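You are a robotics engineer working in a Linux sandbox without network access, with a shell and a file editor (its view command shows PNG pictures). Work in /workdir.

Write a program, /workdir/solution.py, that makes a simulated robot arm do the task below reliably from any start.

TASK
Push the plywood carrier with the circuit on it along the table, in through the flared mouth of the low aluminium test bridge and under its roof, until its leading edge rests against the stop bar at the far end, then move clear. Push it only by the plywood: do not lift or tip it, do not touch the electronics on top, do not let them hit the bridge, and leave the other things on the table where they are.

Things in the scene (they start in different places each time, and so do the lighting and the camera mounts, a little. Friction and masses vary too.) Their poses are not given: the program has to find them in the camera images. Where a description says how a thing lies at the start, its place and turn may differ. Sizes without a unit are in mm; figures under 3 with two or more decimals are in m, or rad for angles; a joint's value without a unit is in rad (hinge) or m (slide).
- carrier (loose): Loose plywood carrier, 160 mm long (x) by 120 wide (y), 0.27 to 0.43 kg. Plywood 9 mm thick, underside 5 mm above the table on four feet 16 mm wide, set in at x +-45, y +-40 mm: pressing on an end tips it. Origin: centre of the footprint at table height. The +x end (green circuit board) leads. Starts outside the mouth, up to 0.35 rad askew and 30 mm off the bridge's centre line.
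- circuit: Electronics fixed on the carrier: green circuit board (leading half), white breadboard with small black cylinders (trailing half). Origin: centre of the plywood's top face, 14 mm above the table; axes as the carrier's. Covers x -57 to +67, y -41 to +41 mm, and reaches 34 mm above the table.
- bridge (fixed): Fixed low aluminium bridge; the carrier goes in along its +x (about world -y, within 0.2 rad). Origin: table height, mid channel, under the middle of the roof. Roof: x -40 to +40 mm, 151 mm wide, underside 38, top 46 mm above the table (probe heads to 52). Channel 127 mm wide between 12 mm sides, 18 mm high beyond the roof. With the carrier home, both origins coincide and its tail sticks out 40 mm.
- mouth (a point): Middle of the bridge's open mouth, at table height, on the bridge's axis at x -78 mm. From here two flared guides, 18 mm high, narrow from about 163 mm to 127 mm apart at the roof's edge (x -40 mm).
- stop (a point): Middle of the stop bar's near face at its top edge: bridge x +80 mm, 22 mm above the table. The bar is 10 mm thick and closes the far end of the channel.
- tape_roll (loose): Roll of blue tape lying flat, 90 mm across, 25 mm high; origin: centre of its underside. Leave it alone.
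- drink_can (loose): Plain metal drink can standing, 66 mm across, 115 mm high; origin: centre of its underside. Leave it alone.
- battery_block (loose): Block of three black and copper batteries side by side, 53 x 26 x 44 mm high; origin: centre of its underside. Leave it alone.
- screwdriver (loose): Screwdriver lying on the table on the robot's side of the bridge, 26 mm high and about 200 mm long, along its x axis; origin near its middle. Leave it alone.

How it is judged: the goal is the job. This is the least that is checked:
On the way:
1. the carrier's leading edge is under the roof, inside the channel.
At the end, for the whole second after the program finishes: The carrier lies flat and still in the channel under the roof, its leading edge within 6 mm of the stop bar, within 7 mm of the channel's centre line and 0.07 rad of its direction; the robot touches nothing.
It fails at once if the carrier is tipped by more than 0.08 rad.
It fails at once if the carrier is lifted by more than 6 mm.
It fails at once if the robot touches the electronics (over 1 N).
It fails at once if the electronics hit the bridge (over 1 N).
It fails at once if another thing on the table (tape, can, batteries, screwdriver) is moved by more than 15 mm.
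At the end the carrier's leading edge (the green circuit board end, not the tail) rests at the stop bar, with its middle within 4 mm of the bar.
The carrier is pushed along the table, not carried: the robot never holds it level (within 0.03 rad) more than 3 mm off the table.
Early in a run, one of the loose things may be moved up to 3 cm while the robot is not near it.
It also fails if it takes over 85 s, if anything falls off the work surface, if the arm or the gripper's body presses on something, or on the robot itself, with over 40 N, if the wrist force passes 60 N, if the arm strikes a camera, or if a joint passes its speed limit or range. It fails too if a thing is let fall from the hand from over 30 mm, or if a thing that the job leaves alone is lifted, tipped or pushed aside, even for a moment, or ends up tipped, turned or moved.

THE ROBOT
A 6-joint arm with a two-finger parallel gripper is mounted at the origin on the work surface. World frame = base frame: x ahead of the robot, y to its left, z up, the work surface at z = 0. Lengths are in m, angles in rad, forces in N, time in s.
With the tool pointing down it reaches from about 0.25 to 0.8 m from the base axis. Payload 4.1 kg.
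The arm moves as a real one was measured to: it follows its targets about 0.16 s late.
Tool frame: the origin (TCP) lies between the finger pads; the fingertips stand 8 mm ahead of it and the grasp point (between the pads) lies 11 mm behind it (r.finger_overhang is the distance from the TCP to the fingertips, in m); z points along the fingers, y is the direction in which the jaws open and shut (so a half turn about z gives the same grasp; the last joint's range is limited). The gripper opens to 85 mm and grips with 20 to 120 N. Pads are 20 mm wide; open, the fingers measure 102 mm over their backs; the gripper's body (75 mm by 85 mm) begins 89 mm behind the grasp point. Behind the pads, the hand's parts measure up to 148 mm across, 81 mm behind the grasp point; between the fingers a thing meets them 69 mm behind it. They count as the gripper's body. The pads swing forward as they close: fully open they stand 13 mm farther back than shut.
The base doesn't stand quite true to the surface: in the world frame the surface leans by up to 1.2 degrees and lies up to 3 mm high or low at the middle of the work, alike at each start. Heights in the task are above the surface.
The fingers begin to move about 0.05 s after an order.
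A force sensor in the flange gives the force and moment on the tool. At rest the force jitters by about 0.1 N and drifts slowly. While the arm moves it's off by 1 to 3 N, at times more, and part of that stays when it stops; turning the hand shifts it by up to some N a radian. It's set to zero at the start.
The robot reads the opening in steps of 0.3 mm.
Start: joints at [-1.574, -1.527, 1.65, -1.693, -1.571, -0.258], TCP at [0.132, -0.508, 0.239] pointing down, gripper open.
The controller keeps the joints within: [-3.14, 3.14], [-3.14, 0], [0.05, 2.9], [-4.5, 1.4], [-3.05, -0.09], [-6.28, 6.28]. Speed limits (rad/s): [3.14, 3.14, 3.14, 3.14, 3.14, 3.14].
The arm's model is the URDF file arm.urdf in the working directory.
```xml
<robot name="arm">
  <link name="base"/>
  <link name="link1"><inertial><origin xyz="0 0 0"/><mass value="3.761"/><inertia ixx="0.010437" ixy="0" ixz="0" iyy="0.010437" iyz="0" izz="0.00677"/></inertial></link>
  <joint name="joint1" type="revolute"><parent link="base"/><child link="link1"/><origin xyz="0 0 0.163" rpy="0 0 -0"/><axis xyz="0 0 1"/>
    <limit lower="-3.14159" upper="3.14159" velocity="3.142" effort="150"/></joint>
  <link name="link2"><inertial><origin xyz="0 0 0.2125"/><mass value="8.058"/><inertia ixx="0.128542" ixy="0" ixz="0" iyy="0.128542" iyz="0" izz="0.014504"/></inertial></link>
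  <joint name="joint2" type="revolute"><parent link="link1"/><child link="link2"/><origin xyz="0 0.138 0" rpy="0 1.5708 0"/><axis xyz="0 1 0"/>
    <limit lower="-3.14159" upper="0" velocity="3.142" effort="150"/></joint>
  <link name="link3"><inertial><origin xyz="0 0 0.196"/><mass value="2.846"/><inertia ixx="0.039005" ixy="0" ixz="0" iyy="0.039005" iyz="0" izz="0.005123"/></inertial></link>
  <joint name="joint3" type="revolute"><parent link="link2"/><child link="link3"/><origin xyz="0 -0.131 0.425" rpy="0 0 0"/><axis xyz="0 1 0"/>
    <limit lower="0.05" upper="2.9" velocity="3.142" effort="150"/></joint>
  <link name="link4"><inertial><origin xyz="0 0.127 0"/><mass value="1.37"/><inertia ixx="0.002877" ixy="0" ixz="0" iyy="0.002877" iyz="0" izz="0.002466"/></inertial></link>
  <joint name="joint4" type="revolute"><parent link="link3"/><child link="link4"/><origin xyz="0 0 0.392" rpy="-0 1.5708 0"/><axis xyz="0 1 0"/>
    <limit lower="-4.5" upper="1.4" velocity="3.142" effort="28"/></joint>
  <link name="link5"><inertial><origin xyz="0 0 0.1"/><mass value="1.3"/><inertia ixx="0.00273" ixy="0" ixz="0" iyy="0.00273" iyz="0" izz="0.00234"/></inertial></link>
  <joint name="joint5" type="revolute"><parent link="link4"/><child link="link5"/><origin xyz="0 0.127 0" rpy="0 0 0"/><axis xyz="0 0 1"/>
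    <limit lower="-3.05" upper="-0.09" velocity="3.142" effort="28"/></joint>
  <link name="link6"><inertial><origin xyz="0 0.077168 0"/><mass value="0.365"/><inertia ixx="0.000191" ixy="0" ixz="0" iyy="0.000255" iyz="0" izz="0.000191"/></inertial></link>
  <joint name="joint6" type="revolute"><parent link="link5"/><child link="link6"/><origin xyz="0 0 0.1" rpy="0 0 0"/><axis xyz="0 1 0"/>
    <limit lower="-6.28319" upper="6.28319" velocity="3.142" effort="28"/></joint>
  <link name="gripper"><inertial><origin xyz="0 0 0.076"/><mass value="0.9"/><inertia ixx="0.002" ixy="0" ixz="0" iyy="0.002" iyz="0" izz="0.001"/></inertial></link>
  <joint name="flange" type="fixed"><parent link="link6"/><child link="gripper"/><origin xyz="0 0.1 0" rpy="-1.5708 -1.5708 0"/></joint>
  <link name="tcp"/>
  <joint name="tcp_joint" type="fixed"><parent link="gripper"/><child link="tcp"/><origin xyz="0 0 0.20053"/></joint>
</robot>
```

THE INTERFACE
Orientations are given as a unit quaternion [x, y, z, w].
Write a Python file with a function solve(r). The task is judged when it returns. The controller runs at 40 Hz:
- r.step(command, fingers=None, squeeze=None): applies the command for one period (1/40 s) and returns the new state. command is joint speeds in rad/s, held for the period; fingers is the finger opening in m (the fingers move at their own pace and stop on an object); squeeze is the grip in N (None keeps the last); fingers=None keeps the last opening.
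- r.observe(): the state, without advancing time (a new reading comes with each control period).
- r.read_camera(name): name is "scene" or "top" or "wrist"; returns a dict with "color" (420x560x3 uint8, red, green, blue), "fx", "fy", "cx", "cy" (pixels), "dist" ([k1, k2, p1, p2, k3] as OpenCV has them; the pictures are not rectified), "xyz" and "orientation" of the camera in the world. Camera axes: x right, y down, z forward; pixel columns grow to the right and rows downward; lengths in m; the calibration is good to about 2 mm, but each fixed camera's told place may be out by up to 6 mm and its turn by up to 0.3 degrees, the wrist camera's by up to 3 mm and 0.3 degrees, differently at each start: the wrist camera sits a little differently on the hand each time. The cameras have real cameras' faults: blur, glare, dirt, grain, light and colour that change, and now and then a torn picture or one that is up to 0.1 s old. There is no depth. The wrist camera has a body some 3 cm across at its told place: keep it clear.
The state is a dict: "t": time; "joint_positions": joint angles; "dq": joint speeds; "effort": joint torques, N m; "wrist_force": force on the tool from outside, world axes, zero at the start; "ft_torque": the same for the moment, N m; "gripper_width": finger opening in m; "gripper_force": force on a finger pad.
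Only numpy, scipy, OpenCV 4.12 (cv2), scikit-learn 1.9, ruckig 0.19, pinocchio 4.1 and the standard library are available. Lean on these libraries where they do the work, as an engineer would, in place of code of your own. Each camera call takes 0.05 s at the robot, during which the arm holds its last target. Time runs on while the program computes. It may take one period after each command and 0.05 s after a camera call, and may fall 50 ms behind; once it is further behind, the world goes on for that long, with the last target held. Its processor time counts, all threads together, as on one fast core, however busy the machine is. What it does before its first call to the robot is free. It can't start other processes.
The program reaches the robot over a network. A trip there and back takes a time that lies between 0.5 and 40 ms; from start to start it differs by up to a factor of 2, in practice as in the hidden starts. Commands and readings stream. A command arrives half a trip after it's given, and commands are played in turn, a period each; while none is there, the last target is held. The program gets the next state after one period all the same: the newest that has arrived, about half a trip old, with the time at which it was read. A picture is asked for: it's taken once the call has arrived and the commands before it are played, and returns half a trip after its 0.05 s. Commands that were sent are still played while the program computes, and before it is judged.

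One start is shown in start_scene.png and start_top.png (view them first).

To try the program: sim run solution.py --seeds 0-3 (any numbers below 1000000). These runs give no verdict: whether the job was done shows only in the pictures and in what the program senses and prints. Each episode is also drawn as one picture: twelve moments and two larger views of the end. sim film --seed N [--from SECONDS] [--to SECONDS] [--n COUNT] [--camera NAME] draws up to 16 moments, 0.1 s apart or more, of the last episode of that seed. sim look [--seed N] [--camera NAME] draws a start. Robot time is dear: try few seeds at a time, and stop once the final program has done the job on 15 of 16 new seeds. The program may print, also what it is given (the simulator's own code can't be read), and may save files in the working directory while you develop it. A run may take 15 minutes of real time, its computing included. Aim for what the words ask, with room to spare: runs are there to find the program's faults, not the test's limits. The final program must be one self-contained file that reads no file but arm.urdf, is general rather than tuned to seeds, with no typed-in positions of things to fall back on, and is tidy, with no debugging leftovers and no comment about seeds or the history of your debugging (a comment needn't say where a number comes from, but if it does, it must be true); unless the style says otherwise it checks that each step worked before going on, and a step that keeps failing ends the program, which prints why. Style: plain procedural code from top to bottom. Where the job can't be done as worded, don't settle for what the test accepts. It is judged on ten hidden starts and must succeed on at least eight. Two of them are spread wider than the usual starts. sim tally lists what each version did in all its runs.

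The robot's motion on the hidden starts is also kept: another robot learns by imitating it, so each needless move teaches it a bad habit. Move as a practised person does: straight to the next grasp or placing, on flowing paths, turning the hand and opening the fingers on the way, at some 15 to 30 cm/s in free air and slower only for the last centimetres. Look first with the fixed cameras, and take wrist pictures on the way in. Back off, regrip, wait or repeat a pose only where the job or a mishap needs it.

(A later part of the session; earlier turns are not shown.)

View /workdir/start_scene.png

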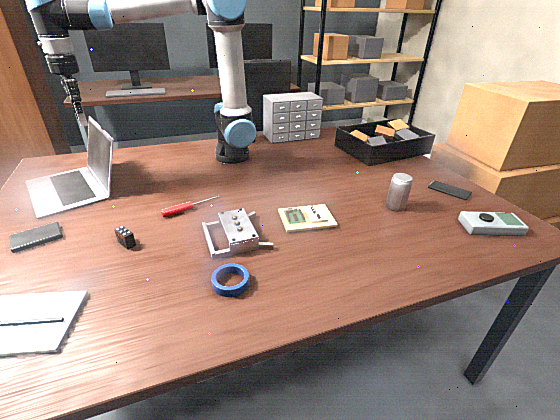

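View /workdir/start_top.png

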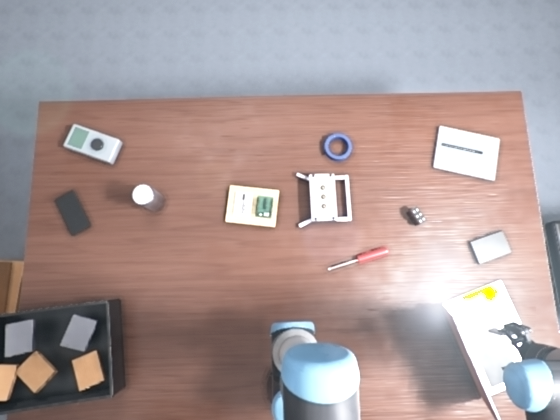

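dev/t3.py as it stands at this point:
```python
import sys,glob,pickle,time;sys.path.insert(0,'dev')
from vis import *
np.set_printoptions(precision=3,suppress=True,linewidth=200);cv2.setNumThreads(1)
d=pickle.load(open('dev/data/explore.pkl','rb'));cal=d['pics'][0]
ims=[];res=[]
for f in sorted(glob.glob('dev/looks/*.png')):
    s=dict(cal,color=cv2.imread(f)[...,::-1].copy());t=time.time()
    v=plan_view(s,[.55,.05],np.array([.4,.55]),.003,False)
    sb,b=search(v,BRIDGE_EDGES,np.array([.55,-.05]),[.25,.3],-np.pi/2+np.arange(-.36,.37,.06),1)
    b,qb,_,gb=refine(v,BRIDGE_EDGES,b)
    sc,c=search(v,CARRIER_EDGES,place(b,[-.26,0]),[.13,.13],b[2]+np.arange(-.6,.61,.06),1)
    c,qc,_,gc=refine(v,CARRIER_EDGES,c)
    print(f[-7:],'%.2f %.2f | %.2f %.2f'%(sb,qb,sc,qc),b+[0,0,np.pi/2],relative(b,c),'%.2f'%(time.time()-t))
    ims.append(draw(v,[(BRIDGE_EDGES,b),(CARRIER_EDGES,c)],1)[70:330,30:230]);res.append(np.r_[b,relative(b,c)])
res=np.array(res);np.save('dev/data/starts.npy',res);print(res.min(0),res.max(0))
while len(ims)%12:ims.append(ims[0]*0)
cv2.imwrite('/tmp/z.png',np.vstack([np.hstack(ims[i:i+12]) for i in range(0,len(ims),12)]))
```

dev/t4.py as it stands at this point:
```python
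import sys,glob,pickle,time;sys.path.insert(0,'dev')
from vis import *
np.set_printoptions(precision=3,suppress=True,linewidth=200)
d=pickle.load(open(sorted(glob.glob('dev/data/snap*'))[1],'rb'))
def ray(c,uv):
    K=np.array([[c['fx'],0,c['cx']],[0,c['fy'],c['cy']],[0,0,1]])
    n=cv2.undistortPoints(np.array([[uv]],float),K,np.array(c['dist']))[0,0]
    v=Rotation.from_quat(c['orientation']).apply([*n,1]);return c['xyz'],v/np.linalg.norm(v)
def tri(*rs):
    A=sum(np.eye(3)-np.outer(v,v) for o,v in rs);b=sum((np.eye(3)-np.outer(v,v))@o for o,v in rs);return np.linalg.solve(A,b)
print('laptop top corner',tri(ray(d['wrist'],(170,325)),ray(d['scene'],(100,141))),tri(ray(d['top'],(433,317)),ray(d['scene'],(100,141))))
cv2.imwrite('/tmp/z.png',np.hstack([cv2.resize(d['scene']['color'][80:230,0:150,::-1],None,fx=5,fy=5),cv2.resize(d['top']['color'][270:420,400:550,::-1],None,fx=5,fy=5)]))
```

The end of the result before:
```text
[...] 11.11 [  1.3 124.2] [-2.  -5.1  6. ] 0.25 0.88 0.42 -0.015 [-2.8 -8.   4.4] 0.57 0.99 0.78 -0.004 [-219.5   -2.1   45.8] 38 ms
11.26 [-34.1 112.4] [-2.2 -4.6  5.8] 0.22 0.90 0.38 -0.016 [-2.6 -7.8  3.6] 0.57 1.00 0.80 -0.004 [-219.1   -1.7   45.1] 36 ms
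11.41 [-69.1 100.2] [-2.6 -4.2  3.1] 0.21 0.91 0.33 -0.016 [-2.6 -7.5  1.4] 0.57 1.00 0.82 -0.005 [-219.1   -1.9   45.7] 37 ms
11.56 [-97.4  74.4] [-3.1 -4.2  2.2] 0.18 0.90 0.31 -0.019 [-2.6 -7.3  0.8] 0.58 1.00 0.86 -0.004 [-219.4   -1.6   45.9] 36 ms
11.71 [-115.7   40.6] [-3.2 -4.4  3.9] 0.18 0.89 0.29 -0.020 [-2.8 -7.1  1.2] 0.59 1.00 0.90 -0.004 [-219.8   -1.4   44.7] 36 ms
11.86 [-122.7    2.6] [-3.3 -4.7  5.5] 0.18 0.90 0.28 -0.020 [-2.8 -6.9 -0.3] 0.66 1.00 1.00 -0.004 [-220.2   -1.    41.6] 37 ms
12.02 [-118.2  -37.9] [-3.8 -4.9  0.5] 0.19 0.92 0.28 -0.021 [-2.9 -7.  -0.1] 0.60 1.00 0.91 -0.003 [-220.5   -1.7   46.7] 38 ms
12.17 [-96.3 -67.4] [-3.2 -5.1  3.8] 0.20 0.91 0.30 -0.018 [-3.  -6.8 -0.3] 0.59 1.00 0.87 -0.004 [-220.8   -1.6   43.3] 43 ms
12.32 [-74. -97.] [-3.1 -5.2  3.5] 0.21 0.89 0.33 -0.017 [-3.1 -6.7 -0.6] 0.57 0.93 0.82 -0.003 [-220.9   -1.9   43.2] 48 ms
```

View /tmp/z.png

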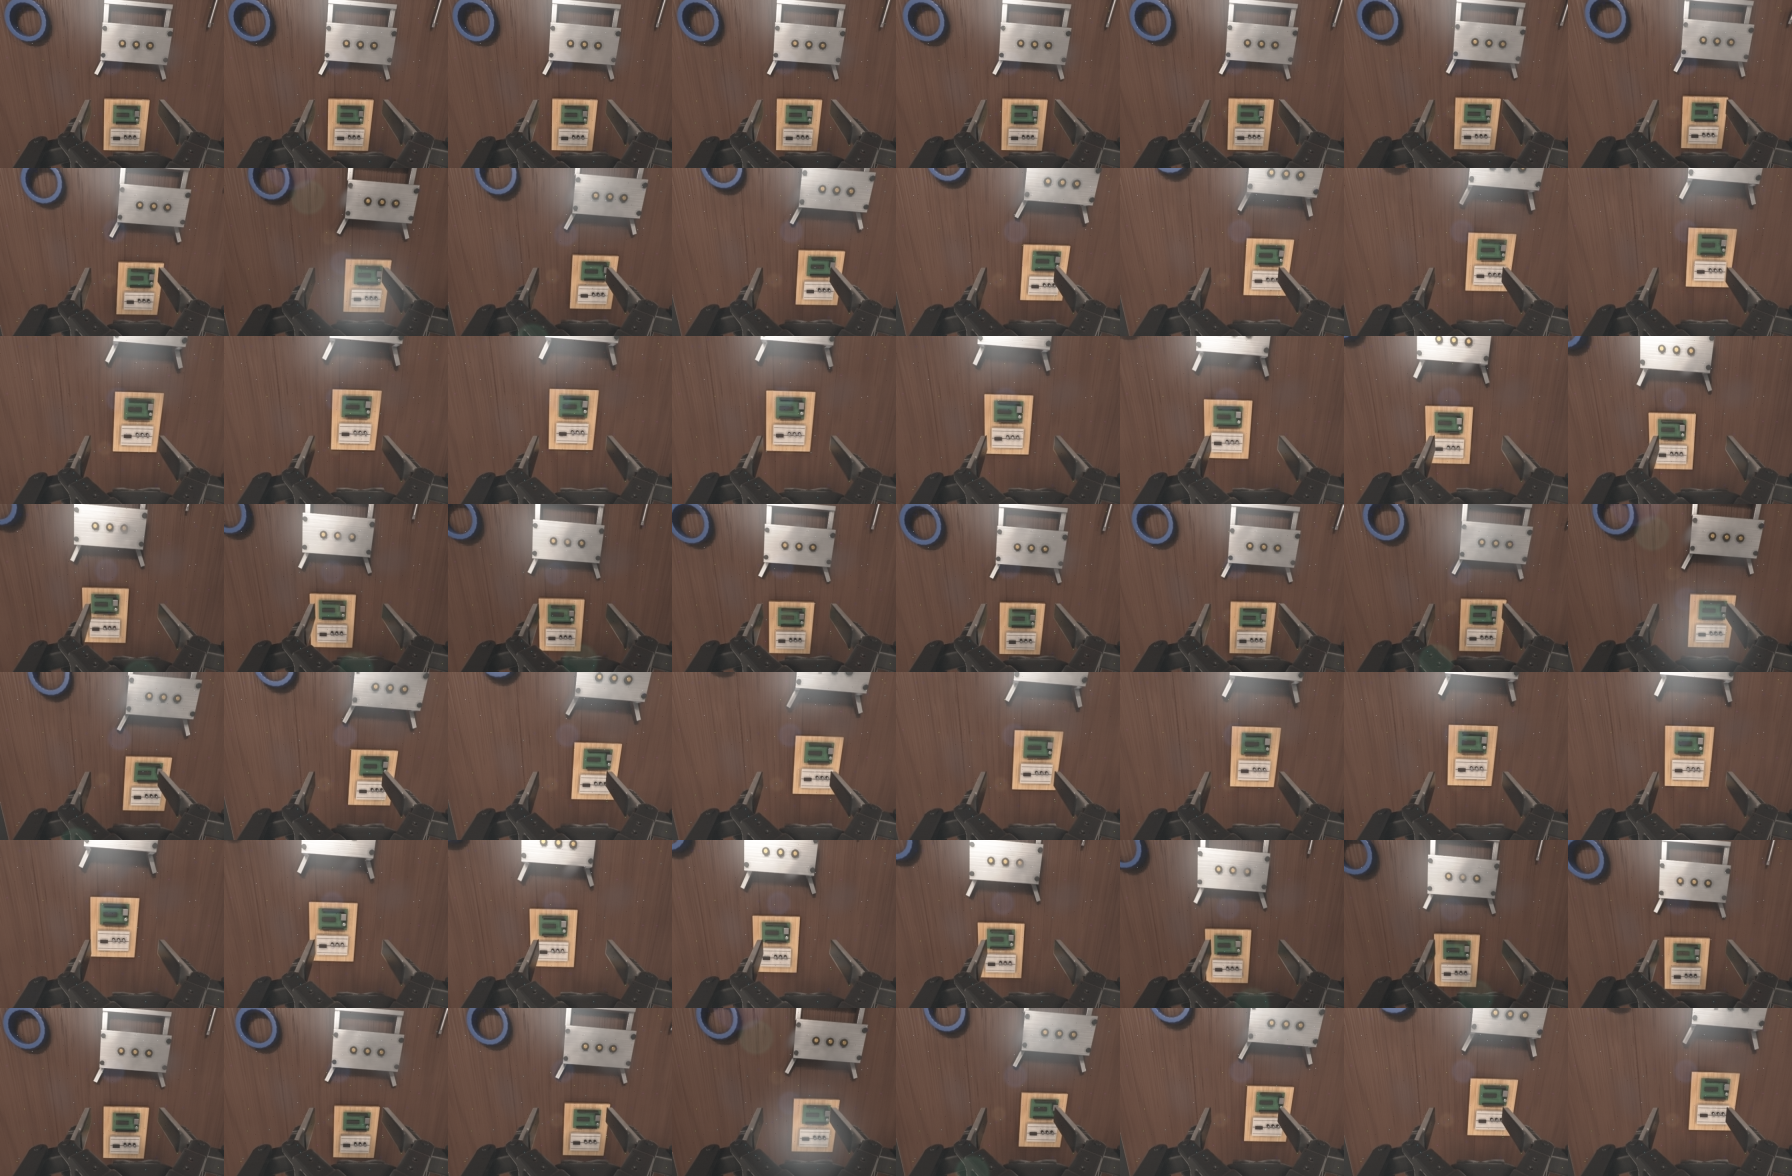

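```bash
cd /workdir; cat > solution.py <<'E'
"""Push the circuit carrier into the test bridge until it rests against the stop bar.

The two open fingers push on the plywood's tail edge. With both in contact the carrier follows
the hand, so it is steered through the mouth and home in one stroke. A carrier too far out of
line for that is first pushed over from its side.

Lengths are in m, in the table's frame. A thing's pose is (x, y, yaw). The hand's pose is
(x, y, z, yaw, lean), taken midway between the leading corners of the two fingertips.
"""
import cv2
import numpy as np
import pinocchio as pin
import ruckig
from scipy.interpolate import BSpline, CubicHermiteSpline
from scipy.optimize import least_squares
from scipy.spatial.transform import Rotation

cv2.setNumThreads(1)

# ---------------------------------------------------------------- robot and work cell

PERIOD = 1 / 40
MODEL = pin.buildModelFromUrdf("arm.urdf")
DATA = MODEL.createData()
TCP = MODEL.getFrameId("tcp")
# The table's plane in the base frame, calibrated by touching it with the fingertips.
TABLE = pin.SE3(pin.exp3(np.array([-0.01575, -0.01085, 0.0])), np.array([0.0, 0.0, -0.0076]))
FINGERTIPS = np.array([0.010, 0.0, -0.005])  # their leading corners in the tool frame, jaws open
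FINGER_SPREAD = 0.046                        # from the tool's axis to the middle of a pad
# The part of the wrist picture that the open gripper covers, in pixels.
HAND_OUTLINE = np.array([[0, 420], [60, 340], [140, 330], [205, 245], [243, 245], [243, 310],
                         [230, 365], [270, 385], [420, 385], [430, 365], [385, 300], [385, 245],
                         [420, 245], [520, 330], [560, 335], [560, 420]], np.int32)

PATH_WEIGHTS = np.array([1, 1, 1, 0.15, 0.15])  # counts the hand's turns as path length
UP = np.array([0.0, 0.0, 1.0, 0.0, 0.0])
FLY_SPEED, DOWN_SPEED, TOUCH_SPEED = 0.28, 0.14, 0.04
STEER_SPEED, PUSH_SPEED, SEAT_SPEED = 0.08, 0.11, 0.015
VIEW_HEIGHT, HOVER_HEIGHT, PUSH_HEIGHT = 0.20, 0.07, 0.005
RUN_IN = 0.015       # the fingers come down this far from the plywood
BLOCKED_FORCE = 8.0  # N; the carrier slides with far less
MAX_PUSHES = 4

# ---------------------------------------------------------------- the things

HALF_LENGTH, HALF_WIDTH = 0.080, 0.060
FEET = np.array([0.045 + 0.04j, 0.045 - 0.04j, -0.045 + 0.04j, -0.045 - 0.04j])
MOUTH_X, MOUTH_Y, THROAT_X, THROAT_Y = -0.078, 0.0815, -0.040, 0.0635
GUIDE_CORNERS = np.array([complex(x, side * y) for side in (1, -1) for x, y in
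                          [(MOUTH_X, MOUTH_Y), (THROAT_X, THROAT_Y), (-0.0737, 0.0905)]])
ROOF = np.array([[0.04, 0.0755], [-0.04, 0.0755], [-0.04, -0.0755], [0.04, -0.0755]])
ROOF_HEIGHT = 0.046
PAD_FRICTION = 0.7
TAIL = 0.0  # a face of the carrier is named by the direction in which it is pushed


def edge_model(segments):
    """Points (x, y, top, bottom, outward normal) along a thing's upper edges.

    Segments (x0, y0, x1, y1, top, bottom) are in mm, run anticlockwise and are mirrored in y.
    """
    rows = []
    for x0, y0, x1, y1, top, bottom in np.array(segments) / 1000:
        length = np.hypot(x1 - x0, y1 - y0)
        count = max(2, round(length / 0.004))
        for u in (np.arange(count) + 0.5) / count:
            rows += [[x0 + u * (x1 - x0), side * (y0 + u * (y1 - y0)), top, bottom,
                      (y1 - y0) / length, side * (x0 - x1) / length] for side in (1, -1)]
    return np.array(rows)


def half_circle(radius, top, hole=False):
    angles = np.linspace(np.pi, 0, 13) if hole else np.linspace(0, np.pi, 13)
    points = radius * np.c_[np.cos(angles), np.sin(angles)]
    return [(*a, *b, top, 0) for a, b in zip(points, points[1:])]


CARRIER_EDGES = edge_model([(80, 0, 80, 58, 14, 5), (78, 60, -78, 60, 14, 5),
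                            (-80, 58, -80, 0, 14, 5)])
BRIDGE_EDGES = edge_model([
    (40, 0, 40, 58, 46, 38), (38, 75.5, -38, 75.5, 46, 0), (-40, 58, -40, 0, 46, 38),  # roof
    (90, 0, 90, 74, 22, 0), (80, 60, 80, 0, 22, 0),                                    # stop bar
    (78, 75.5, 48, 75.5, 18, 0), (48, 63.5, 78, 63.5, 18, 0),                          # sides
    (-77, 81, -50, 68.2, 18, 0), (-47, 77.9, -73, 90.2, 18, 0),                        # guides
    (-73.7, 90.5, -78, 81.5, 18, 0)])
TAPE_EDGES = edge_model(half_circle(45, 25) + half_circle(33, 25, hole=True))
CAN_EDGES = edge_model(half_circle(33, 115))
HANDLE_EDGES = edge_model([(50, 0, 50, 10, 13, 0), (45, 13, -45, 13, 13, 0),
                           (-50, 10, -50, 0, 13, 0)])
GREY, BLUE, RED = (0.3, 0.6, 0.1), (-1, 0, 1), (1, -1, 0)


# ---------------------------------------------------------------- plane geometry

def turn(angle):
    return np.array([[np.cos(angle), -np.sin(angle)], [np.sin(angle), np.cos(angle)]])


def place(pose, points):
    return np.asarray(points) @ turn(pose[2]).T + pose[:2]


def compose(frame, pose):
    return np.r_[place(frame, pose[:2]), frame[2] + pose[2]]


def relative(frame, pose):
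    angle = (pose[2] - frame[2] + np.pi) % (2 * np.pi) - np.pi
    return np.r_[(pose[:2] - frame[:2]) @ turn(frame[2]), angle]


# ---------------------------------------------------------------- seeing

def plan_view(r, camera, centre, half_size, cell):
    """Take a picture and redraw it as a map of the table around centre, one pixel to a cell."""
    shot = r.read_camera(camera)
    eye = TABLE.actInv(np.asarray(shot["xyz"], float))
    axes = TABLE.rotation.T @ Rotation.from_quat(shot["orientation"]).as_matrix()
    corner = np.asarray(centre) - half_size
    cell_to_ray = axes.T @ np.c_[[cell, 0, 0], [0, cell, 0], np.r_[corner, 0] - eye]
    lens = np.array([[shot["fx"], 0, shot["cx"]], [0, shot["fy"], shot["cy"]], [0, 0, 1]])
    size = [int(2 * half / cell) for half in half_size]
    u, v = cv2.initUndistortRectifyMap(lens, np.asarray(shot["dist"], float),
                                       np.linalg.inv(cell_to_ray), np.eye(3), size, cv2.CV_32FC1)
    color = shot["color"]
    clear = np.ones(color.shape[:2], np.uint8)
    if camera == "wrist":
        color = cv2.medianBlur(color, 3)
        cv2.fillPoly(clear, [HAND_OUTLINE], 0)
    color = cv2.remap(color, u, v, cv2.INTER_LINEAR, borderMode=cv2.BORDER_REPLICATE)
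    clear = cv2.erode(cv2.remap(clear, u, v, cv2.INTER_NEAREST), np.ones((5, 5), np.uint8))
    return {"eye": eye, "corner": corner, "cell": cell, "color": color, "clear": clear}


def to_cells(view, xy, height):
    """Where points standing above the table appear in the map."""
    eye = view["eye"]
    return (eye[:2] + (xy - eye[:2]) * eye[2] / (eye[2] - height) - view["corner"]) / view["cell"]


def without_roof(view, bridge):
    """The map with the roof, which may hide part of the carrier, masked out."""
    clear = view["clear"].copy()
    outline = to_cells(view, place(bridge, 1.1 * ROOF), ROOF_HEIGHT)
    cv2.fillPoly(clear, [np.rint(outline).astype(np.int32)], 0)
    return dict(view, clear=clear)


def slopes(view, tint):
    """The gradient of one mix of the colour channels."""
    image = cv2.transform(view["color"].astype(np.float32), np.float32([tint]))
    image = cv2.GaussianBlur(image, (0, 0), 0.8)
    return cv2.merge([cv2.Sobel(image, -1, *axis) * view["clear"] for axis in ((1, 0), (0, 1))])


def search(view, slope, edges, centre, reach, yaws):
    """The pose within reach of centre where the edges match best, and its score from 0 to 1."""
    shrink = round(0.003 / view["cell"])
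    cell = view["cell"] * shrink
    slope = cv2.resize(slope, None, fx=1 / shrink, fy=1 / shrink, interpolation=cv2.INTER_AREA)
    size = cv2.magnitude(*cv2.split(slope))[..., None]
    typical = np.median(size[size > 0]) if size.any() else 0.0
    field = cv2.GaussianBlur(slope / (size + 3 * float(typical) + 1), (0, 0), 0.7)

    middle = to_cells(view, centre, edges[:, 2].mean())
    outlines = [(to_cells(view, place(np.r_[centre, yaw], edges[:, :2]), edges[:, 2:3]) - middle)
                / shrink for yaw in yaws]
    radius, span = int(np.abs(outlines).max()) + 1, int(reach / cell)
    shift = np.c_[np.eye(2), radius + span + 0.5 - (middle + 0.5) / shrink]
    field = cv2.warpAffine(field, shift, (2 * (radius + span) + 1,) * 2)
    step = cell * (1 - edges[:, 2].mean() / view["eye"][2])

    matches = []
    for yaw, outline in zip(yaws, outlines):
        column, row = np.rint(outline).astype(int).T + radius
        stencil = np.zeros((2 * radius + 1, 2 * radius + 1, 2), np.float32)
        np.add.at(stencil, (row, column), -edges[:, 4:] @ turn(yaw).T / len(edges))
        _, score, _, at = cv2.minMaxLoc(cv2.matchTemplate(field, stencil, cv2.TM_CCORR))
        matches.append((np.r_[centre + (np.array(at) - span) * step, yaw], score))
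    return max(matches, key=lambda match: match[1])


def refine(view, slope, edges, pose):
    """Fit the edges to a fraction of a cell. None if too few of them are found in line."""
    cell = view["cell"]
    grain = np.median(np.abs(slope[::4, ::4][view["clear"][::4, ::4] > 0]))
    for reach in (5, 3, 2, 2):
        xy, normal = place(pose, edges[:, :2]), edges[:, 4:] @ turn(pose[2]).T
        top, bottom = to_cells(view, xy, edges[:, 2:3]), to_cells(view, xy, edges[:, 3:4])
        steps = np.arange(-reach, reach + 0.1, 0.25)
        probes = (top[:, None] + normal[:, None] * steps[:, None]).astype(np.float32)
        fall = -np.sum(cv2.remap(slope, probes, None, cv2.INTER_CUBIC) * normal[:, None], 2)
        seen = cv2.remap(view["clear"], probes, None, cv2.INTER_NEAREST).all(1)
        offset = steps[fall.argmax(1)]
        found = seen & (np.abs(offset) < reach) & (fall.max(1) > 3 * grain)

        # The unknowns are shift, turn and scale. An edge whose side wall shows is less sharp.
        lever = xy - pose[:2]
        design = np.c_[normal, lever[:, 0] * normal[:, 1] - lever[:, 1] * normal[:, 0],
                       np.sum(lever * normal, 1)]
        trust = weight = found * np.where(np.sum((bottom - top) * normal, 1) > 1, 0.3, 1.0)
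        for _ in range(5):
            weighted = design.T * weight
            change = np.linalg.solve(weighted @ design + np.diag([1e-2, 1e-2, 1e-4, 1e-3]),
                                     weighted @ offset * cell)
            miss = offset - design @ change / cell
            weight = trust / (1 + (miss / 0.5) ** 2)
        pose = pose + change[:3]
    in_line = found & (np.abs(miss) < 1)
    pinned = np.linalg.eigvalsh(normal[in_line].T @ normal[in_line])[0] >= 6
    return pose if pinned and in_line.sum() >= 0.5 * seen.sum() else None


def locate(view, edges, guess, reach, yaw_reach):
    """A thing's pose near a guess, or None."""
    slope = slopes(view, GREY)
    yaws = guess[2] + np.arange(-yaw_reach, yaw_reach + 0.01, 0.06)
    pose, _ = search(view, slope, edges, guess[:2], reach, yaws)
    return refine(view, slope, edges, pose)


def find_neighbours(view, bridge, carrier):
    """Discs (x, y, radius) over the low things near the carrier's way, and the can's place."""
    between = (bridge[:2] + carrier[:2]) / 2
    discs = np.empty((0, 3))
    tape, score = search(view, slopes(view, BLUE), TAPE_EDGES, between, 0.25, [0])
    if score > 0.4:
        discs = np.vstack([discs, [*tape[:2], 0.045]])
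    yaws = bridge[2] + np.pi + np.arange(-1.0, 1.01, 0.1)
    handle, score = search(view, slopes(view, RED), HANDLE_EDGES, bridge[:2], 0.25, yaws)
    if score > 0.5:
        axis = place(handle, np.c_[np.linspace(-0.04, 0.15, 8), np.zeros(8)])
        discs = np.vstack([discs, np.c_[axis, np.full(8, 0.013)]])
    behind = place(carrier, [-0.25, 0])
    can, score = search(view, slopes(view, GREY), CAN_EDGES, behind, 0.14, [0])
    return discs, can[:2] if score > 0.5 else None


def survey(r):
    """Search the arm's whole reach with the fixed cameras."""
    reach_centre = np.array([0.55, 0.0])
    for camera in ("top", "top", "scene", "top", "scene"):
        view = plan_view(r, camera, reach_centre, (0.42, 0.65), 0.003)
        bridge = locate(view, BRIDGE_EDGES, np.r_[reach_centre, -np.pi / 2], 0.33, 0.36)
        if bridge is None:
            continue
        carrier = locate(view, CARRIER_EDGES, compose(bridge, [-0.25, 0, 0]), 0.11, 0.6)
        if carrier is not None:
            return bridge, carrier, *find_neighbours(view, bridge, carrier)
    raise RuntimeError("the fixed cameras do not show the bridge and the carrier")


def look_at_both(r, bridge, carrier, reach=0.045):
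    """The bridge's and the carrier's poses from one wrist picture; None for one not found."""
    view = plan_view(r, "wrist", (bridge[:2] + carrier[:2]) / 2, (0.19, 0.28), 0.001)
    seen = locate(view, BRIDGE_EDGES, bridge, 0.04, 0)
    view = without_roof(view, bridge if seen is None else seen)
    return seen, locate(view, CARRIER_EDGES, carrier, reach, 0.18)


def look_at_carrier(r, bridge, carrier, reach=0.045):
    view = plan_view(r, "wrist", carrier[:2], (0.11 + reach,) * 2, 0.001)
    return locate(without_roof(view, bridge), CARRIER_EDGES, carrier, reach, 0.18)


# ---------------------------------------------------------------- planning the push

def strain(paths):
    """How much of the pads' grip and of their spread each step of a push on the tail takes up.

    Below 1 both fingers stay in contact and do not slip, so the carrier follows the hand.
    """
    step = np.diff(paths, axis=-2)
    yaw = paths[..., :-1, 2:] + step[..., 2:] / 2
    slide = (step[..., :1] + 1j * step[..., 1:2]) * np.exp(-1j * yaw) + 1j * step[..., 2:] * FEET
    drag = slide / np.abs(slide)
    force = drag.sum(-1)
    moment = (FEET.conj() * drag).imag.sum(-1) + HALF_LENGTH * force.imag
    forward = np.maximum(force.real, 0.05)
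    return np.stack([force.imag / forward / PAD_FRICTION, moment / forward / FINGER_SPREAD], -1)


def clearance(paths, discs):
    """Gaps between the carrier and the guides and discs, all in the bridge's frame."""
    centre, heading = paths[..., :1] + 1j * paths[..., 1:2], np.exp(1j * paths[..., 2:])
    points = (np.r_[GUIDE_CORNERS, discs[:, 0] + 1j * discs[:, 1]] - centre) / heading
    dx, dy = np.abs(points.real) - HALF_LENGTH, np.abs(points.imag) - HALF_WIDTH
    to_points = (np.hypot(np.maximum(dx, 0), np.maximum(dy, 0)) + np.minimum(np.maximum(dx, dy), 0)
                 - np.r_[np.zeros(len(GUIDE_CORNERS)), discs[:, 2]])
    nose = centre + heading * (HALF_LENGTH + 1j * np.array([HALF_WIDTH, -HALF_WIDTH]))
    opening = np.interp(nose.real, [MOUTH_X, THROAT_X], [MOUTH_Y, THROAT_Y])
    to_walls = np.maximum(opening - np.abs(nose.imag), MOUTH_X - nose.real)
    return np.concatenate([to_points, to_walls], -1)


def plan_steering(bridge, carrier, discs):
    """The gentlest path of the carrier into line with the channel, and whether it will hold."""
    start = relative(bridge, carrier)
    discs = np.c_[(discs[:, :2] - bridge[:2]) @ turn(bridge[2]), discs[:, 2] + 0.005]
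    progress = np.linspace(0, 1, 31)
    xs = start[0] + progress * max(-0.095 - start[0], 0.02)
    basis = BSpline.design_matrix(progress, np.r_[0, 0, 0, np.linspace(0, 1, 8), 1, 1, 1], 3)
    basis, scale = basis.toarray(), np.array([0.08, 1.0])
    margin = np.interp(xs, [-0.16, -0.12], [0.007, 0.0035])[:, None]

    def paths_of(knots):
        shape = basis[:, 1:-2] @ (knots.reshape(-1, 7, 2) * scale) + basis[:, :1] * start[1:]
        return np.dstack([np.tile(xs, (len(shape), 1)), shape])

    def costs(knots):
        paths = paths_of(knots)
        load = strain(paths)
        terms = [0.3 * load, load ** 3, 500 * np.maximum(margin - clearance(paths, discs), 0),
                 60 * np.diff(paths[..., 1:] / scale, 2, axis=1)]
        return np.hstack([term.reshape(len(paths), -1) for term in terms])

    def jacobian(knots):
        values = costs(np.vstack([knots, knots + 1e-6 * np.eye(len(knots))]))
        return (values[1:] - values[0]).T / 1e-6

    straight = np.outer(np.linspace(1, 0, 9)[1:-1], start[1:] / scale).ravel()
    best = least_squares(lambda knots: costs(knots)[0], straight, jacobian, ftol=1e-3, max_nfev=20)
    path = paths_of(best.x)[0]
    holds = np.abs(strain(path)).max() < 0.9 and clearance(path, discs).min() > 0.002
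    inside = start[0] + HALF_LENGTH > MOUTH_X + 0.01
    return np.array([compose(bridge, pose) for pose in path]), holds or inside


def outer_side(bridge, carrier):
    """The long side of the carrier that a push towards the bridge's centre line acts on."""
    return -np.pi / 2 * np.sign(relative(bridge, compose(carrier, [0.04, 0, 0]))[1])


def plan_side_push(bridge, carrier, face):
    """An arc that brings the carrier onto the bridge's centre line and parallel to it."""
    start = relative(bridge, carrier)
    length = max(-np.sign(face) * start[1], 0.06 * abs(start[2]), 0.01)
    yaws = np.linspace(start[2], 0, 21)
    steps = np.c_[np.cos(yaws + face), np.sin(yaws + face)] * length / 20
    path = np.c_[start[:2] + np.cumsum(steps, 0) - steps[0], yaws]
    return np.array([compose(bridge, pose) for pose in path])


def hand_at(carrier, face, gap=0.0, height=PUSH_HEIGHT, lean=0.0):
    """The hand's pose square to a face of the carrier and a gap away from it."""
    depth = HALF_LENGTH if face == TAIL else HALF_WIDTH
    x, y, yaw = compose(compose(carrier, [0, 0, face]), [-depth - gap, 0, 0])
    return np.array([x, y, height, yaw, lean])


def lean_from_can(carrier, face, can):
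    """The forward lean that keeps the gripper's body off a can standing close behind it."""
    if can is None:
        return 0.0
    distance = np.linalg.norm(can - hand_at(carrier, face, RUN_IN)[:2])
    return np.interp(distance, [0.08, 0.13], [0.3, 0.0])


# ---------------------------------------------------------------- moving

def tool_pose(joints):
    pin.framesForwardKinematics(MODEL, DATA, joints)
    return DATA.oMf[TCP]


def hand_pose(joints):
    tool = tool_pose(joints)
    axes = tool.rotation
    return np.r_[TABLE.actInv(tool.act(FINGERTIPS)), np.arctan2(axes[1, 0], axes[0, 0]),
                 -np.arcsin(axes[2, 0])]


def start_arm(r):
    """The arm's record: its joint and hand targets, how it is moving and its last reading."""
    state = r.observe()
    joints = np.array(state["joint_positions"])
    return {"joints": joints, "pose": hand_pose(joints), "speed": 0.0, "heading": UP,
            "state": state}


def command(r, arm, pose):
    """Send the hand's target to a pose in one control period."""
    axes = Rotation.from_euler("ZYX", [pose[3], pose[4], np.pi]).as_matrix()
    position = TABLE.act(pose[:3]) - axes @ FINGERTIPS
    joints = arm["joints"]
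    for _ in range(2):
        tool = tool_pose(joints)
        error = np.r_[position - tool.translation, pin.log3(axes @ tool.rotation.T)]
        jacobian = pin.computeFrameJacobian(MODEL, DATA, joints, TCP, pin.LOCAL_WORLD_ALIGNED)
        joints = joints + np.linalg.solve(jacobian, error)
    speeds = np.clip((joints - arm["joints"]) / PERIOD, -2.5, 2.5)
    arm.update(state=r.step(speeds), joints=arm["joints"] + speeds * PERIOD, pose=pose)


def unit(direction):
    return direction / np.linalg.norm(direction * PATH_WEIGHTS)


def follow(r, arm, poses, speed, end_speed, rest_force=None):
    """Run along the poses, flowing on from the last move.

    Given the force at rest, stop where the hand is blocked and return False.
    """
    path = np.vstack([arm["pose"], poses])
    along = np.r_[0, np.cumsum(np.linalg.norm(np.diff(path, axis=0) * PATH_WEIGHTS, axis=1))]
    motion, timing = ruckig.InputParameter(1), ruckig.Trajectory(1)
    motion.current_velocity, motion.target_position = [arm["speed"]], [along[-1]]
    end_speed = min(end_speed, np.sqrt(arm["speed"] ** 2 + 0.3 * along[-1]))
    motion.target_velocity, motion.max_velocity = [end_speed], [speed]
    motion.max_acceleration, motion.max_jerk = [0.8], [12.0]
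    ruckig.Ruckig(1).calculate(motion, timing)
    for time in np.linspace(0, timing.duration, max(1, round(timing.duration / PERIOD)) + 1)[1:]:
        distance = timing.at_time(time)[0][0]
        command(r, arm, np.array([np.interp(distance, along, column) for column in path.T]))
        if rest_force is not None and np.linalg.norm(force(arm) - rest_force) > BLOCKED_FORCE:
            command(r, arm, hand_pose(arm["state"]["joint_positions"]))
            arm["speed"] = 0.0
            return False
    arm.update(speed=end_speed, heading=unit(path[-1] - path[-2]))
    return True


def force(arm):
    return np.array(arm["state"]["wrist_force"])


def curve(start, heading, goal, goal_heading):
    """Poses along a smooth curve that leaves and arrives in the given directions."""
    chord = np.linalg.norm((goal - start) * PATH_WEIGHTS)
    spline = CubicHermiteSpline([0, chord], [start, goal], [unit(heading), unit(goal_heading)])
    return spline(np.linspace(0, chord, 41)[1:])


def glide(r, arm, goal, goal_heading, speed, end_speed):
    follow(r, arm, curve(arm["pose"], arm["heading"], goal, goal_heading), speed, end_speed)


def hold(r, arm, seconds):
    for _ in range(round(seconds / PERIOD)):
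        command(r, arm, arm["pose"])
    arm["speed"] = 0.0


def ahead(pose):
    return np.array([np.cos(pose[3]), np.sin(pose[3]), 0, 0, 0])


def view_pose(bridge):
    """From here the wrist camera sees both the bridge and the table before its mouth."""
    return np.r_[place(bridge, [-0.115, 0]), VIEW_HEIGHT, bridge[2], 0]


# ---------------------------------------------------------------- the steps of the job

def look_from_above(r, arm, bridge, carrier):
    """Come to rest over the mouth and measure both things from there."""
    if np.linalg.norm(view_pose(bridge) - arm["pose"]) > 0.005:
        glide(r, arm, view_pose(bridge), view_pose(bridge) - arm["pose"], FLY_SPEED, 0)
    arm["heading"] = -UP
    for _ in range(4):
        hold(r, arm, 0.15)
        seen_bridge, seen_carrier = look_at_both(r, bridge, carrier)
        if seen_bridge is not None and seen_carrier is not None:
            return seen_bridge, seen_carrier
    raise RuntimeError("the wrist camera does not show the bridge and the carrier")


def fly_in(r, arm, bridge, carrier):
    """Sweep over the bridge towards the carrier's tail, measuring both twice in passing."""
    over = view_pose(bridge)
    inbound = unit(over - arm["pose"])
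    heading = unit(inbound + unit(hand_at(carrier, TAIL, RUN_IN, HOVER_HEIGHT + 0.05) - over))
    arm["heading"] = inbound + 0.3 * UP
    sightings = []
    for offset in (-0.03, 0.03):
        glide(r, arm, over + offset * heading, heading, FLY_SPEED, 0.22)
        sightings.append(look_at_both(r, bridge, carrier))
    (bridge_1, carrier_1), (bridge_2, carrier_2) = sightings
    if bridge_1 is None or bridge_2 is None or np.linalg.norm(bridge_1[:2] - bridge_2[:2]) > 0.004:
        glide(r, arm, arm["pose"] + 0.04 * heading, heading, FLY_SPEED, 0)
        arm["heading"] = -heading
        return look_from_above(r, arm, bridge, carrier)
    carrier = next(pose for pose in (carrier_2, carrier_1, carrier) if pose is not None)
    return (bridge_1 + bridge_2) / 2, carrier


def descend_to_hover(r, arm, bridge, carrier, face, can):
    """Swing down behind a face of the carrier and measure the carrier from close by."""
    hover = hand_at(carrier, face, RUN_IN, HOVER_HEIGHT, lean_from_can(carrier, face, can))
    glide(r, arm, hover, -UP - 0.3 * (can is None) * ahead(hover), 0.22, 0.10)
    for _ in range(4):
        seen = look_at_carrier(r, bridge, carrier)
        if seen is not None:
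            return seen
        hold(r, arm, 0.15)
    raise RuntimeError("the wrist camera does not show the carrier")


def touch_down(r, arm, carrier, face):
    """Lower the fingers beside the plywood and bring them up to it. Returns the force at rest."""
    lean, rest_force = arm["pose"][4], force(arm)
    low = hand_at(carrier, face, RUN_IN, PUSH_HEIGHT + 0.005, lean)
    level = hand_at(carrier, face, RUN_IN - 0.004, PUSH_HEIGHT, lean)
    down = curve(arm["pose"], arm["heading"], low, -UP)
    if not follow(r, arm, down, DOWN_SPEED, TOUCH_SPEED, rest_force):
        lift_off(r, arm)
        raise RuntimeError("something is in the fingers' way beside the carrier")
    run_in = [*curve(low, -UP, level, ahead(level)), hand_at(carrier, face, lean=lean)]
    follow(r, arm, run_in, TOUCH_SPEED, TOUCH_SPEED)
    return force(arm)


def lift_off(r, arm):
    """Draw the fingers back from the plywood, then up above the electronics."""
    back = -ahead(arm["pose"])
    clear = arm["pose"] + 0.008 * back
    corner = clear + 0.008 * back + 0.012 * UP
    top = corner + (HOVER_HEIGHT - 0.02) * UP
    arm["speed"] = 0.0
    follow(r, arm, [clear, *curve(clear, back, corner, UP)], 0.06, 0.06)
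    follow(r, arm, [top], 0.2, 0.15)


def push_from_side(r, arm, bridge, carrier, face):
    """Shift and turn the carrier into line. Returns where it should now lie."""
    path = plan_side_push(bridge, carrier, face)
    rest_force = touch_down(r, arm, carrier, face)
    poses = [hand_at(pose, face, lean=arm["pose"][4]) for pose in path[1:]]
    follow(r, arm, poses, STEER_SPEED, 0, rest_force)
    hold(r, arm, 0.15)
    x, y, _, yaw, _ = hand_pose(arm["state"]["joint_positions"])
    lift_off(r, arm)
    return compose(np.array([x, y, yaw]), [HALF_WIDTH, 0, -face])


def measure_slip(r, arm, bridge):
    """How far the carrier's tail lies ahead of and to the left of the fingers' middle."""
    before = hand_pose(arm["state"]["joint_positions"])[[0, 1, 3]]
    seen = look_at_carrier(r, bridge, compose(before, [HALF_LENGTH, 0, 0]), 0.015)
    if seen is None:
        return np.zeros(2)
    after = hand_pose(r.observe()["joint_positions"])[[0, 1, 3]]
    return relative((before + after) / 2, compose(seen, [-HALF_LENGTH, 0, 0]))[:2]


def push_home(r, arm, bridge, carrier, path):
    """Steer the carrier along the path, then push on until it meets the stop bar.

    Returns where it should now lie, and whether it was felt to stop.
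    """
    rest_force = touch_down(r, arm, carrier, TAIL)
    leans = np.linspace(arm["pose"][4], 0, len(path))
    poses = np.array([hand_at(pose, TAIL, lean=lean) for pose, lean in zip(path, leans)])
    nose = np.array([relative(bridge, pose)[0] for pose in path]) + HALF_LENGTH
    check = int(np.clip(np.searchsorted(nose, MOUTH_X + 0.01), 8, len(path) - 8))

    free = follow(r, arm, poses[1:check], STEER_SPEED, STEER_SPEED, rest_force)
    if free:
        slip = measure_slip(r, arm, bridge)
        shift = np.r_[turn(bridge[2]) @ [0, -slip[1]], 0, 0, 0]
        blend = np.interp(np.arange(len(poses) - check), [-1, 7], [0, 1])[:, None]
        free = follow(r, arm, poses[check:] + blend * shift, STEER_SPEED, STEER_SPEED, rest_force)
    if free and relative(bridge, path[-1])[0] < -0.02:
        near = hand_at(bridge, TAIL, slip[0] + 0.008) + shift
        free = follow(r, arm, [near], PUSH_SPEED, SEAT_SPEED, rest_force)
    if free:
        beyond = hand_at(bridge, TAIL, -0.012) + shift
        free = follow(r, arm, [beyond], SEAT_SPEED, 0, rest_force)
    stopped = compose(arm["pose"][[0, 1, 3]], [HALF_LENGTH, 0, 0])
    lift_off(r, arm)
    return stopped, not free


def do_job(r):
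    arm = start_arm(r)
    bridge, carrier, discs, can = survey(r)
    bridge, carrier = fly_in(r, arm, bridge, carrier)

    for _ in range(MAX_PUSHES):
        if not plan_steering(bridge, carrier, discs)[1]:
            side = outer_side(bridge, carrier)
            carrier = descend_to_hover(r, arm, bridge, carrier, side, can)
            carrier = push_from_side(r, arm, bridge, carrier, side)

        carrier = descend_to_hover(r, arm, bridge, carrier, TAIL, can)
        path, holds = plan_steering(bridge, carrier, discs)
        if not holds:
            arm.update(speed=0.0, heading=UP)
            continue
        carrier, felt_stop = push_home(r, arm, bridge, carrier, path)

        bridge, carrier = look_from_above(r, arm, bridge, carrier)
        x, y, yaw = relative(bridge, carrier)
        if felt_stop and abs(x) < 0.003 and abs(y) < 0.006 and abs(yaw) < 0.06:
            print(f"The carrier is home: {-1000 * x:.1f} mm from the stop bar, "
                  f"{1000 * y:.1f} mm off the centre line, {yaw:.3f} rad askew.")
            return
    raise RuntimeError(f"the carrier is not home after {MAX_PUSHES} tries")


def solve(r):
    try:
        do_job(r)
    except RuntimeError as reason:
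        print(f"Giving up: {reason}.")
E
cat > dev/wrap.py <<'E'
# appended to a copy of the solution: records everything for offline study
import pickle as _pk, time as _tm
_solve=solve
class _R:
    def __init__(s,r):s.r=r;s.log=[];s.pics=[]
    def observe(s):return s.r.observe()
    def step(s,c,**k):
        st=s.r.step(c,**k);s.log.append(np.r_[st['t'],hand_pose(st['joint_positions']),st['wrist_force'],c]);return st
    def read_camera(s,n):
        c=s.r.read_camera(n);s.pics.append(dict(c,name=n,t=s.r.observe()['t']));return c
_calls=[]
def _trace(name,fmt):
    f=globals()[name]
    def g(*a,**k):
        t=_tm.process_time();o=f(*a,**k);_calls.append((name,_rr.observe()['t'],_tm.process_time()-t,a[1:] if name=='locate' else None,o if name=='locate' else None,len(_rr.pics)-1))
        if fmt:print('%.2f'%_rr.observe()['t'],name,fmt(a,o))
        return o
    globals()[name]=g
def _m(p):return None if p is None else np.round(np.array(p)*1e3,1)
def solve(r):
    global _rr
    np.set_printoptions(suppress=True,linewidth=200)
    _rr=_R(r)
    _trace('locate',None)
    _trace('survey',lambda a,o:f'{_m(o[0])} rel {_m(relative(o[0],o[1]))} discs {len(o[2])} can {None if o[3] is None else _m(relative(o[1],np.r_[o[3],0])[:2])}')
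    _trace('look_at_both',lambda a,o:f'{_m(o[0])} rel {None if o[0] is None or o[1] is None else _m(relative(*o))}')
    _trace('look_at_carrier',lambda a,o:f'rel {None if o is None else _m(relative(a[1],o))} vs guess {None if o is None else _m(relative(a[2],o))}')
    _trace('plan_steering',lambda a,o:f'{o[1]} strain {np.abs(strain(o[0])).max(0).round(2)}')
    _trace('measure_slip',lambda a,o:_m(o))
    _trace('push_from_side',lambda a,o:_m(relative(a[2],o)))
    _trace('push_home',lambda a,o:f'{_m(relative(a[2],o[0]))} {o[1]}')
    if '_setup' in globals():_setup(_rr)
    try:_solve(_rr)
    finally:_pk.dump(dict(log=np.array(_rr.log),pics=_rr.pics,calls=_calls),open(f'dev/data/run_{_tm.time_ns()}.pkl','wb'))
E
cat > dev/offline.py <<'E'
import sys,glob,pickle,time;sys.path.insert(0,'.')
import numpy as np,cv2,solution as S
np.set_printoptions(precision=3,suppress=True,linewidth=200)
d=pickle.load(open('dev/data/explore.pkl','rb'));cal=d['pics'][0];st=np.load('dev/data/starts.npy')
class F:
    def __init__(s,p):s.p=p;s.n=0
    def read_camera(s,n):s.n+=1;return s.p
bad=0;T=[]
for f,ref in zip(sorted(glob.glob('dev/looks/*.png')),st):
    r=F(dict(cal,color=cv2.imread(f)[...,::-1].copy()));t=time.process_time()
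    try:b,c,discs,can=S.survey(r)
    except RuntimeError as e:print(f,e);continue
    T.append(time.process_time()-t);e=np.r_[b,S.relative(b,c)]-ref
    if abs(e[[0,1,3,4]]).max()>.002 or abs(e[[2,5]]).max()>.02:print(f,e)
    if can is not None:print(f[-7:],'can',S.relative(c,np.r_[can,0])[:2],round(S.lean_from_can(c,0,can),2),len(discs),end='; ')
print(np.mean(T))
for p in sorted(glob.glob('dev/data/snap*')):
    d=pickle.load(open(p,'rb'))
    for n in('top','scene'):
        try:print(n,S.survey(F(d[n]))[:2])
        except RuntimeError as e:print(n,e)
E
OMP_NUM_THREADS=1 python dev/offline.py
```

```text
002.png can [-0.278  0.006] 0.0 8; 004.png can [-0.317  0.001] 0.0 9; 007.png can [-0.319  0.015] 0.0 8; 008.png can [-0.226  0.058] 0.0 9; 009.png can [-0.305  0.113] 0.0 9; 011.png can [-0.233  0.102] 0.0 9; 013.png can [-0.193  0.066] 0.07 8; 101.png can [-0.367 -0.031] 0.0 9; 102.png can [-0.344  0.118] 0.0 9; 104.png can [-0.175 -0.097] 0.03 9; 105.png can [-0.217  0.1  ] 0.0 8; 108.png can [-0.284  0.1  ] 0.0 9; 109.png can [-0.289 -0.02 ] 0.0 9; 110.png can [-0.378 -0.077] 0.0 9; 112.png can [-0.247 -0.051] 0.0 9; 113.png can [-0.253 -0.072] 0.0 9; 115.png can [-0.347  0.046] 0.0 1; 117.png can [-0.331 -0.047] 0.0 1; 118.png can [-0.333  0.065] 0.0 9; 120.png can [-0.33 -0.04] 0.0 1; 122.png can [-0.317 -0.163] 0.0 9; 123.png can [-0.24  -0.099] 0.0 9; 124.png can [-0.36   0.048] 0.0 9; 125.png can [-0.169  0.026] 0.3 8; 128.png can [-0.193  0.104] 0.0 9; 131.png can [-0.21  -0.048] 0.03 9; 132.png can [-0.296  0.164] 0.0 9; 134.png can [-0.229  0.09 ] 0.0 1; 136.png can [-0.344 -0.004] 0.0 9; 137.png can [-0.353  0.114] 0.0 8; 138.png can [-0.339  0.121] 0.0 8; 141.png can [-0.173 -0.071] 0.14 9; 142.png can [-0.313  0.125] 0.0 9; 143.png can [-0.195  0.027] 0.16 8; 146.png can [-0.378 -0.041] 0.0 1; 148.png can [-0.332  0.081] 0.0 8; 150.png can [-0.36   0.091] 0.0 8; 156.png can [-0.305 -0.08 ] 0.0 9; 157.png can [-0.195  0.064] 0.07 8; 159.png can [-0.302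  0.108] 0.0 9; 161.png can [-0.232 -0.026] 0.0 9; 162.png can [-0.337  0.026] 0.0 8; 163.png can [-0.236 -0.02 ] 0.0 9; 166.png can [-0.324 -0.013] 0.0 8; 167.png can [-0.203  0.045] 0.08 9; 168.png can [-0.286  0.017] 0.0 9; 169.png can [-0.192  0.059] 0.1 9; 170.png can [-0.178 -0.083] 0.07 9; 171.png can [-0.187  0.114] 0.0 8; 172.png can [-0.254  0.07 ] 0.0 9; 173.png can [-0.19 -0.02] 0.2 9; 174.png can [-0.366 -0.025] 0.0 1; 175.png can [-0.281  0.052] 0.0 8; 176.png can [-0.26   0.042] 0.0 9; 177.png can [-0.319  0.036] 0.0 9; 178.png can [-0.232  0.057] 0.0 9; 179.png can [-0.242  0.032] 0.0 9; 0.3576814341808512
top (array([ 0.44 ,  0.058, -1.393]), array([ 0.391,  0.301, -1.454]))
scene the fixed cameras do not show the bridge and the carrier
top (array([ 0.573, -0.072, -1.771]), array([ 0.638,  0.133, -1.604]))
scene (array([ 0.555, -0.069, -1.761]), array([ 0.622,  0.136, -1.602]))
```

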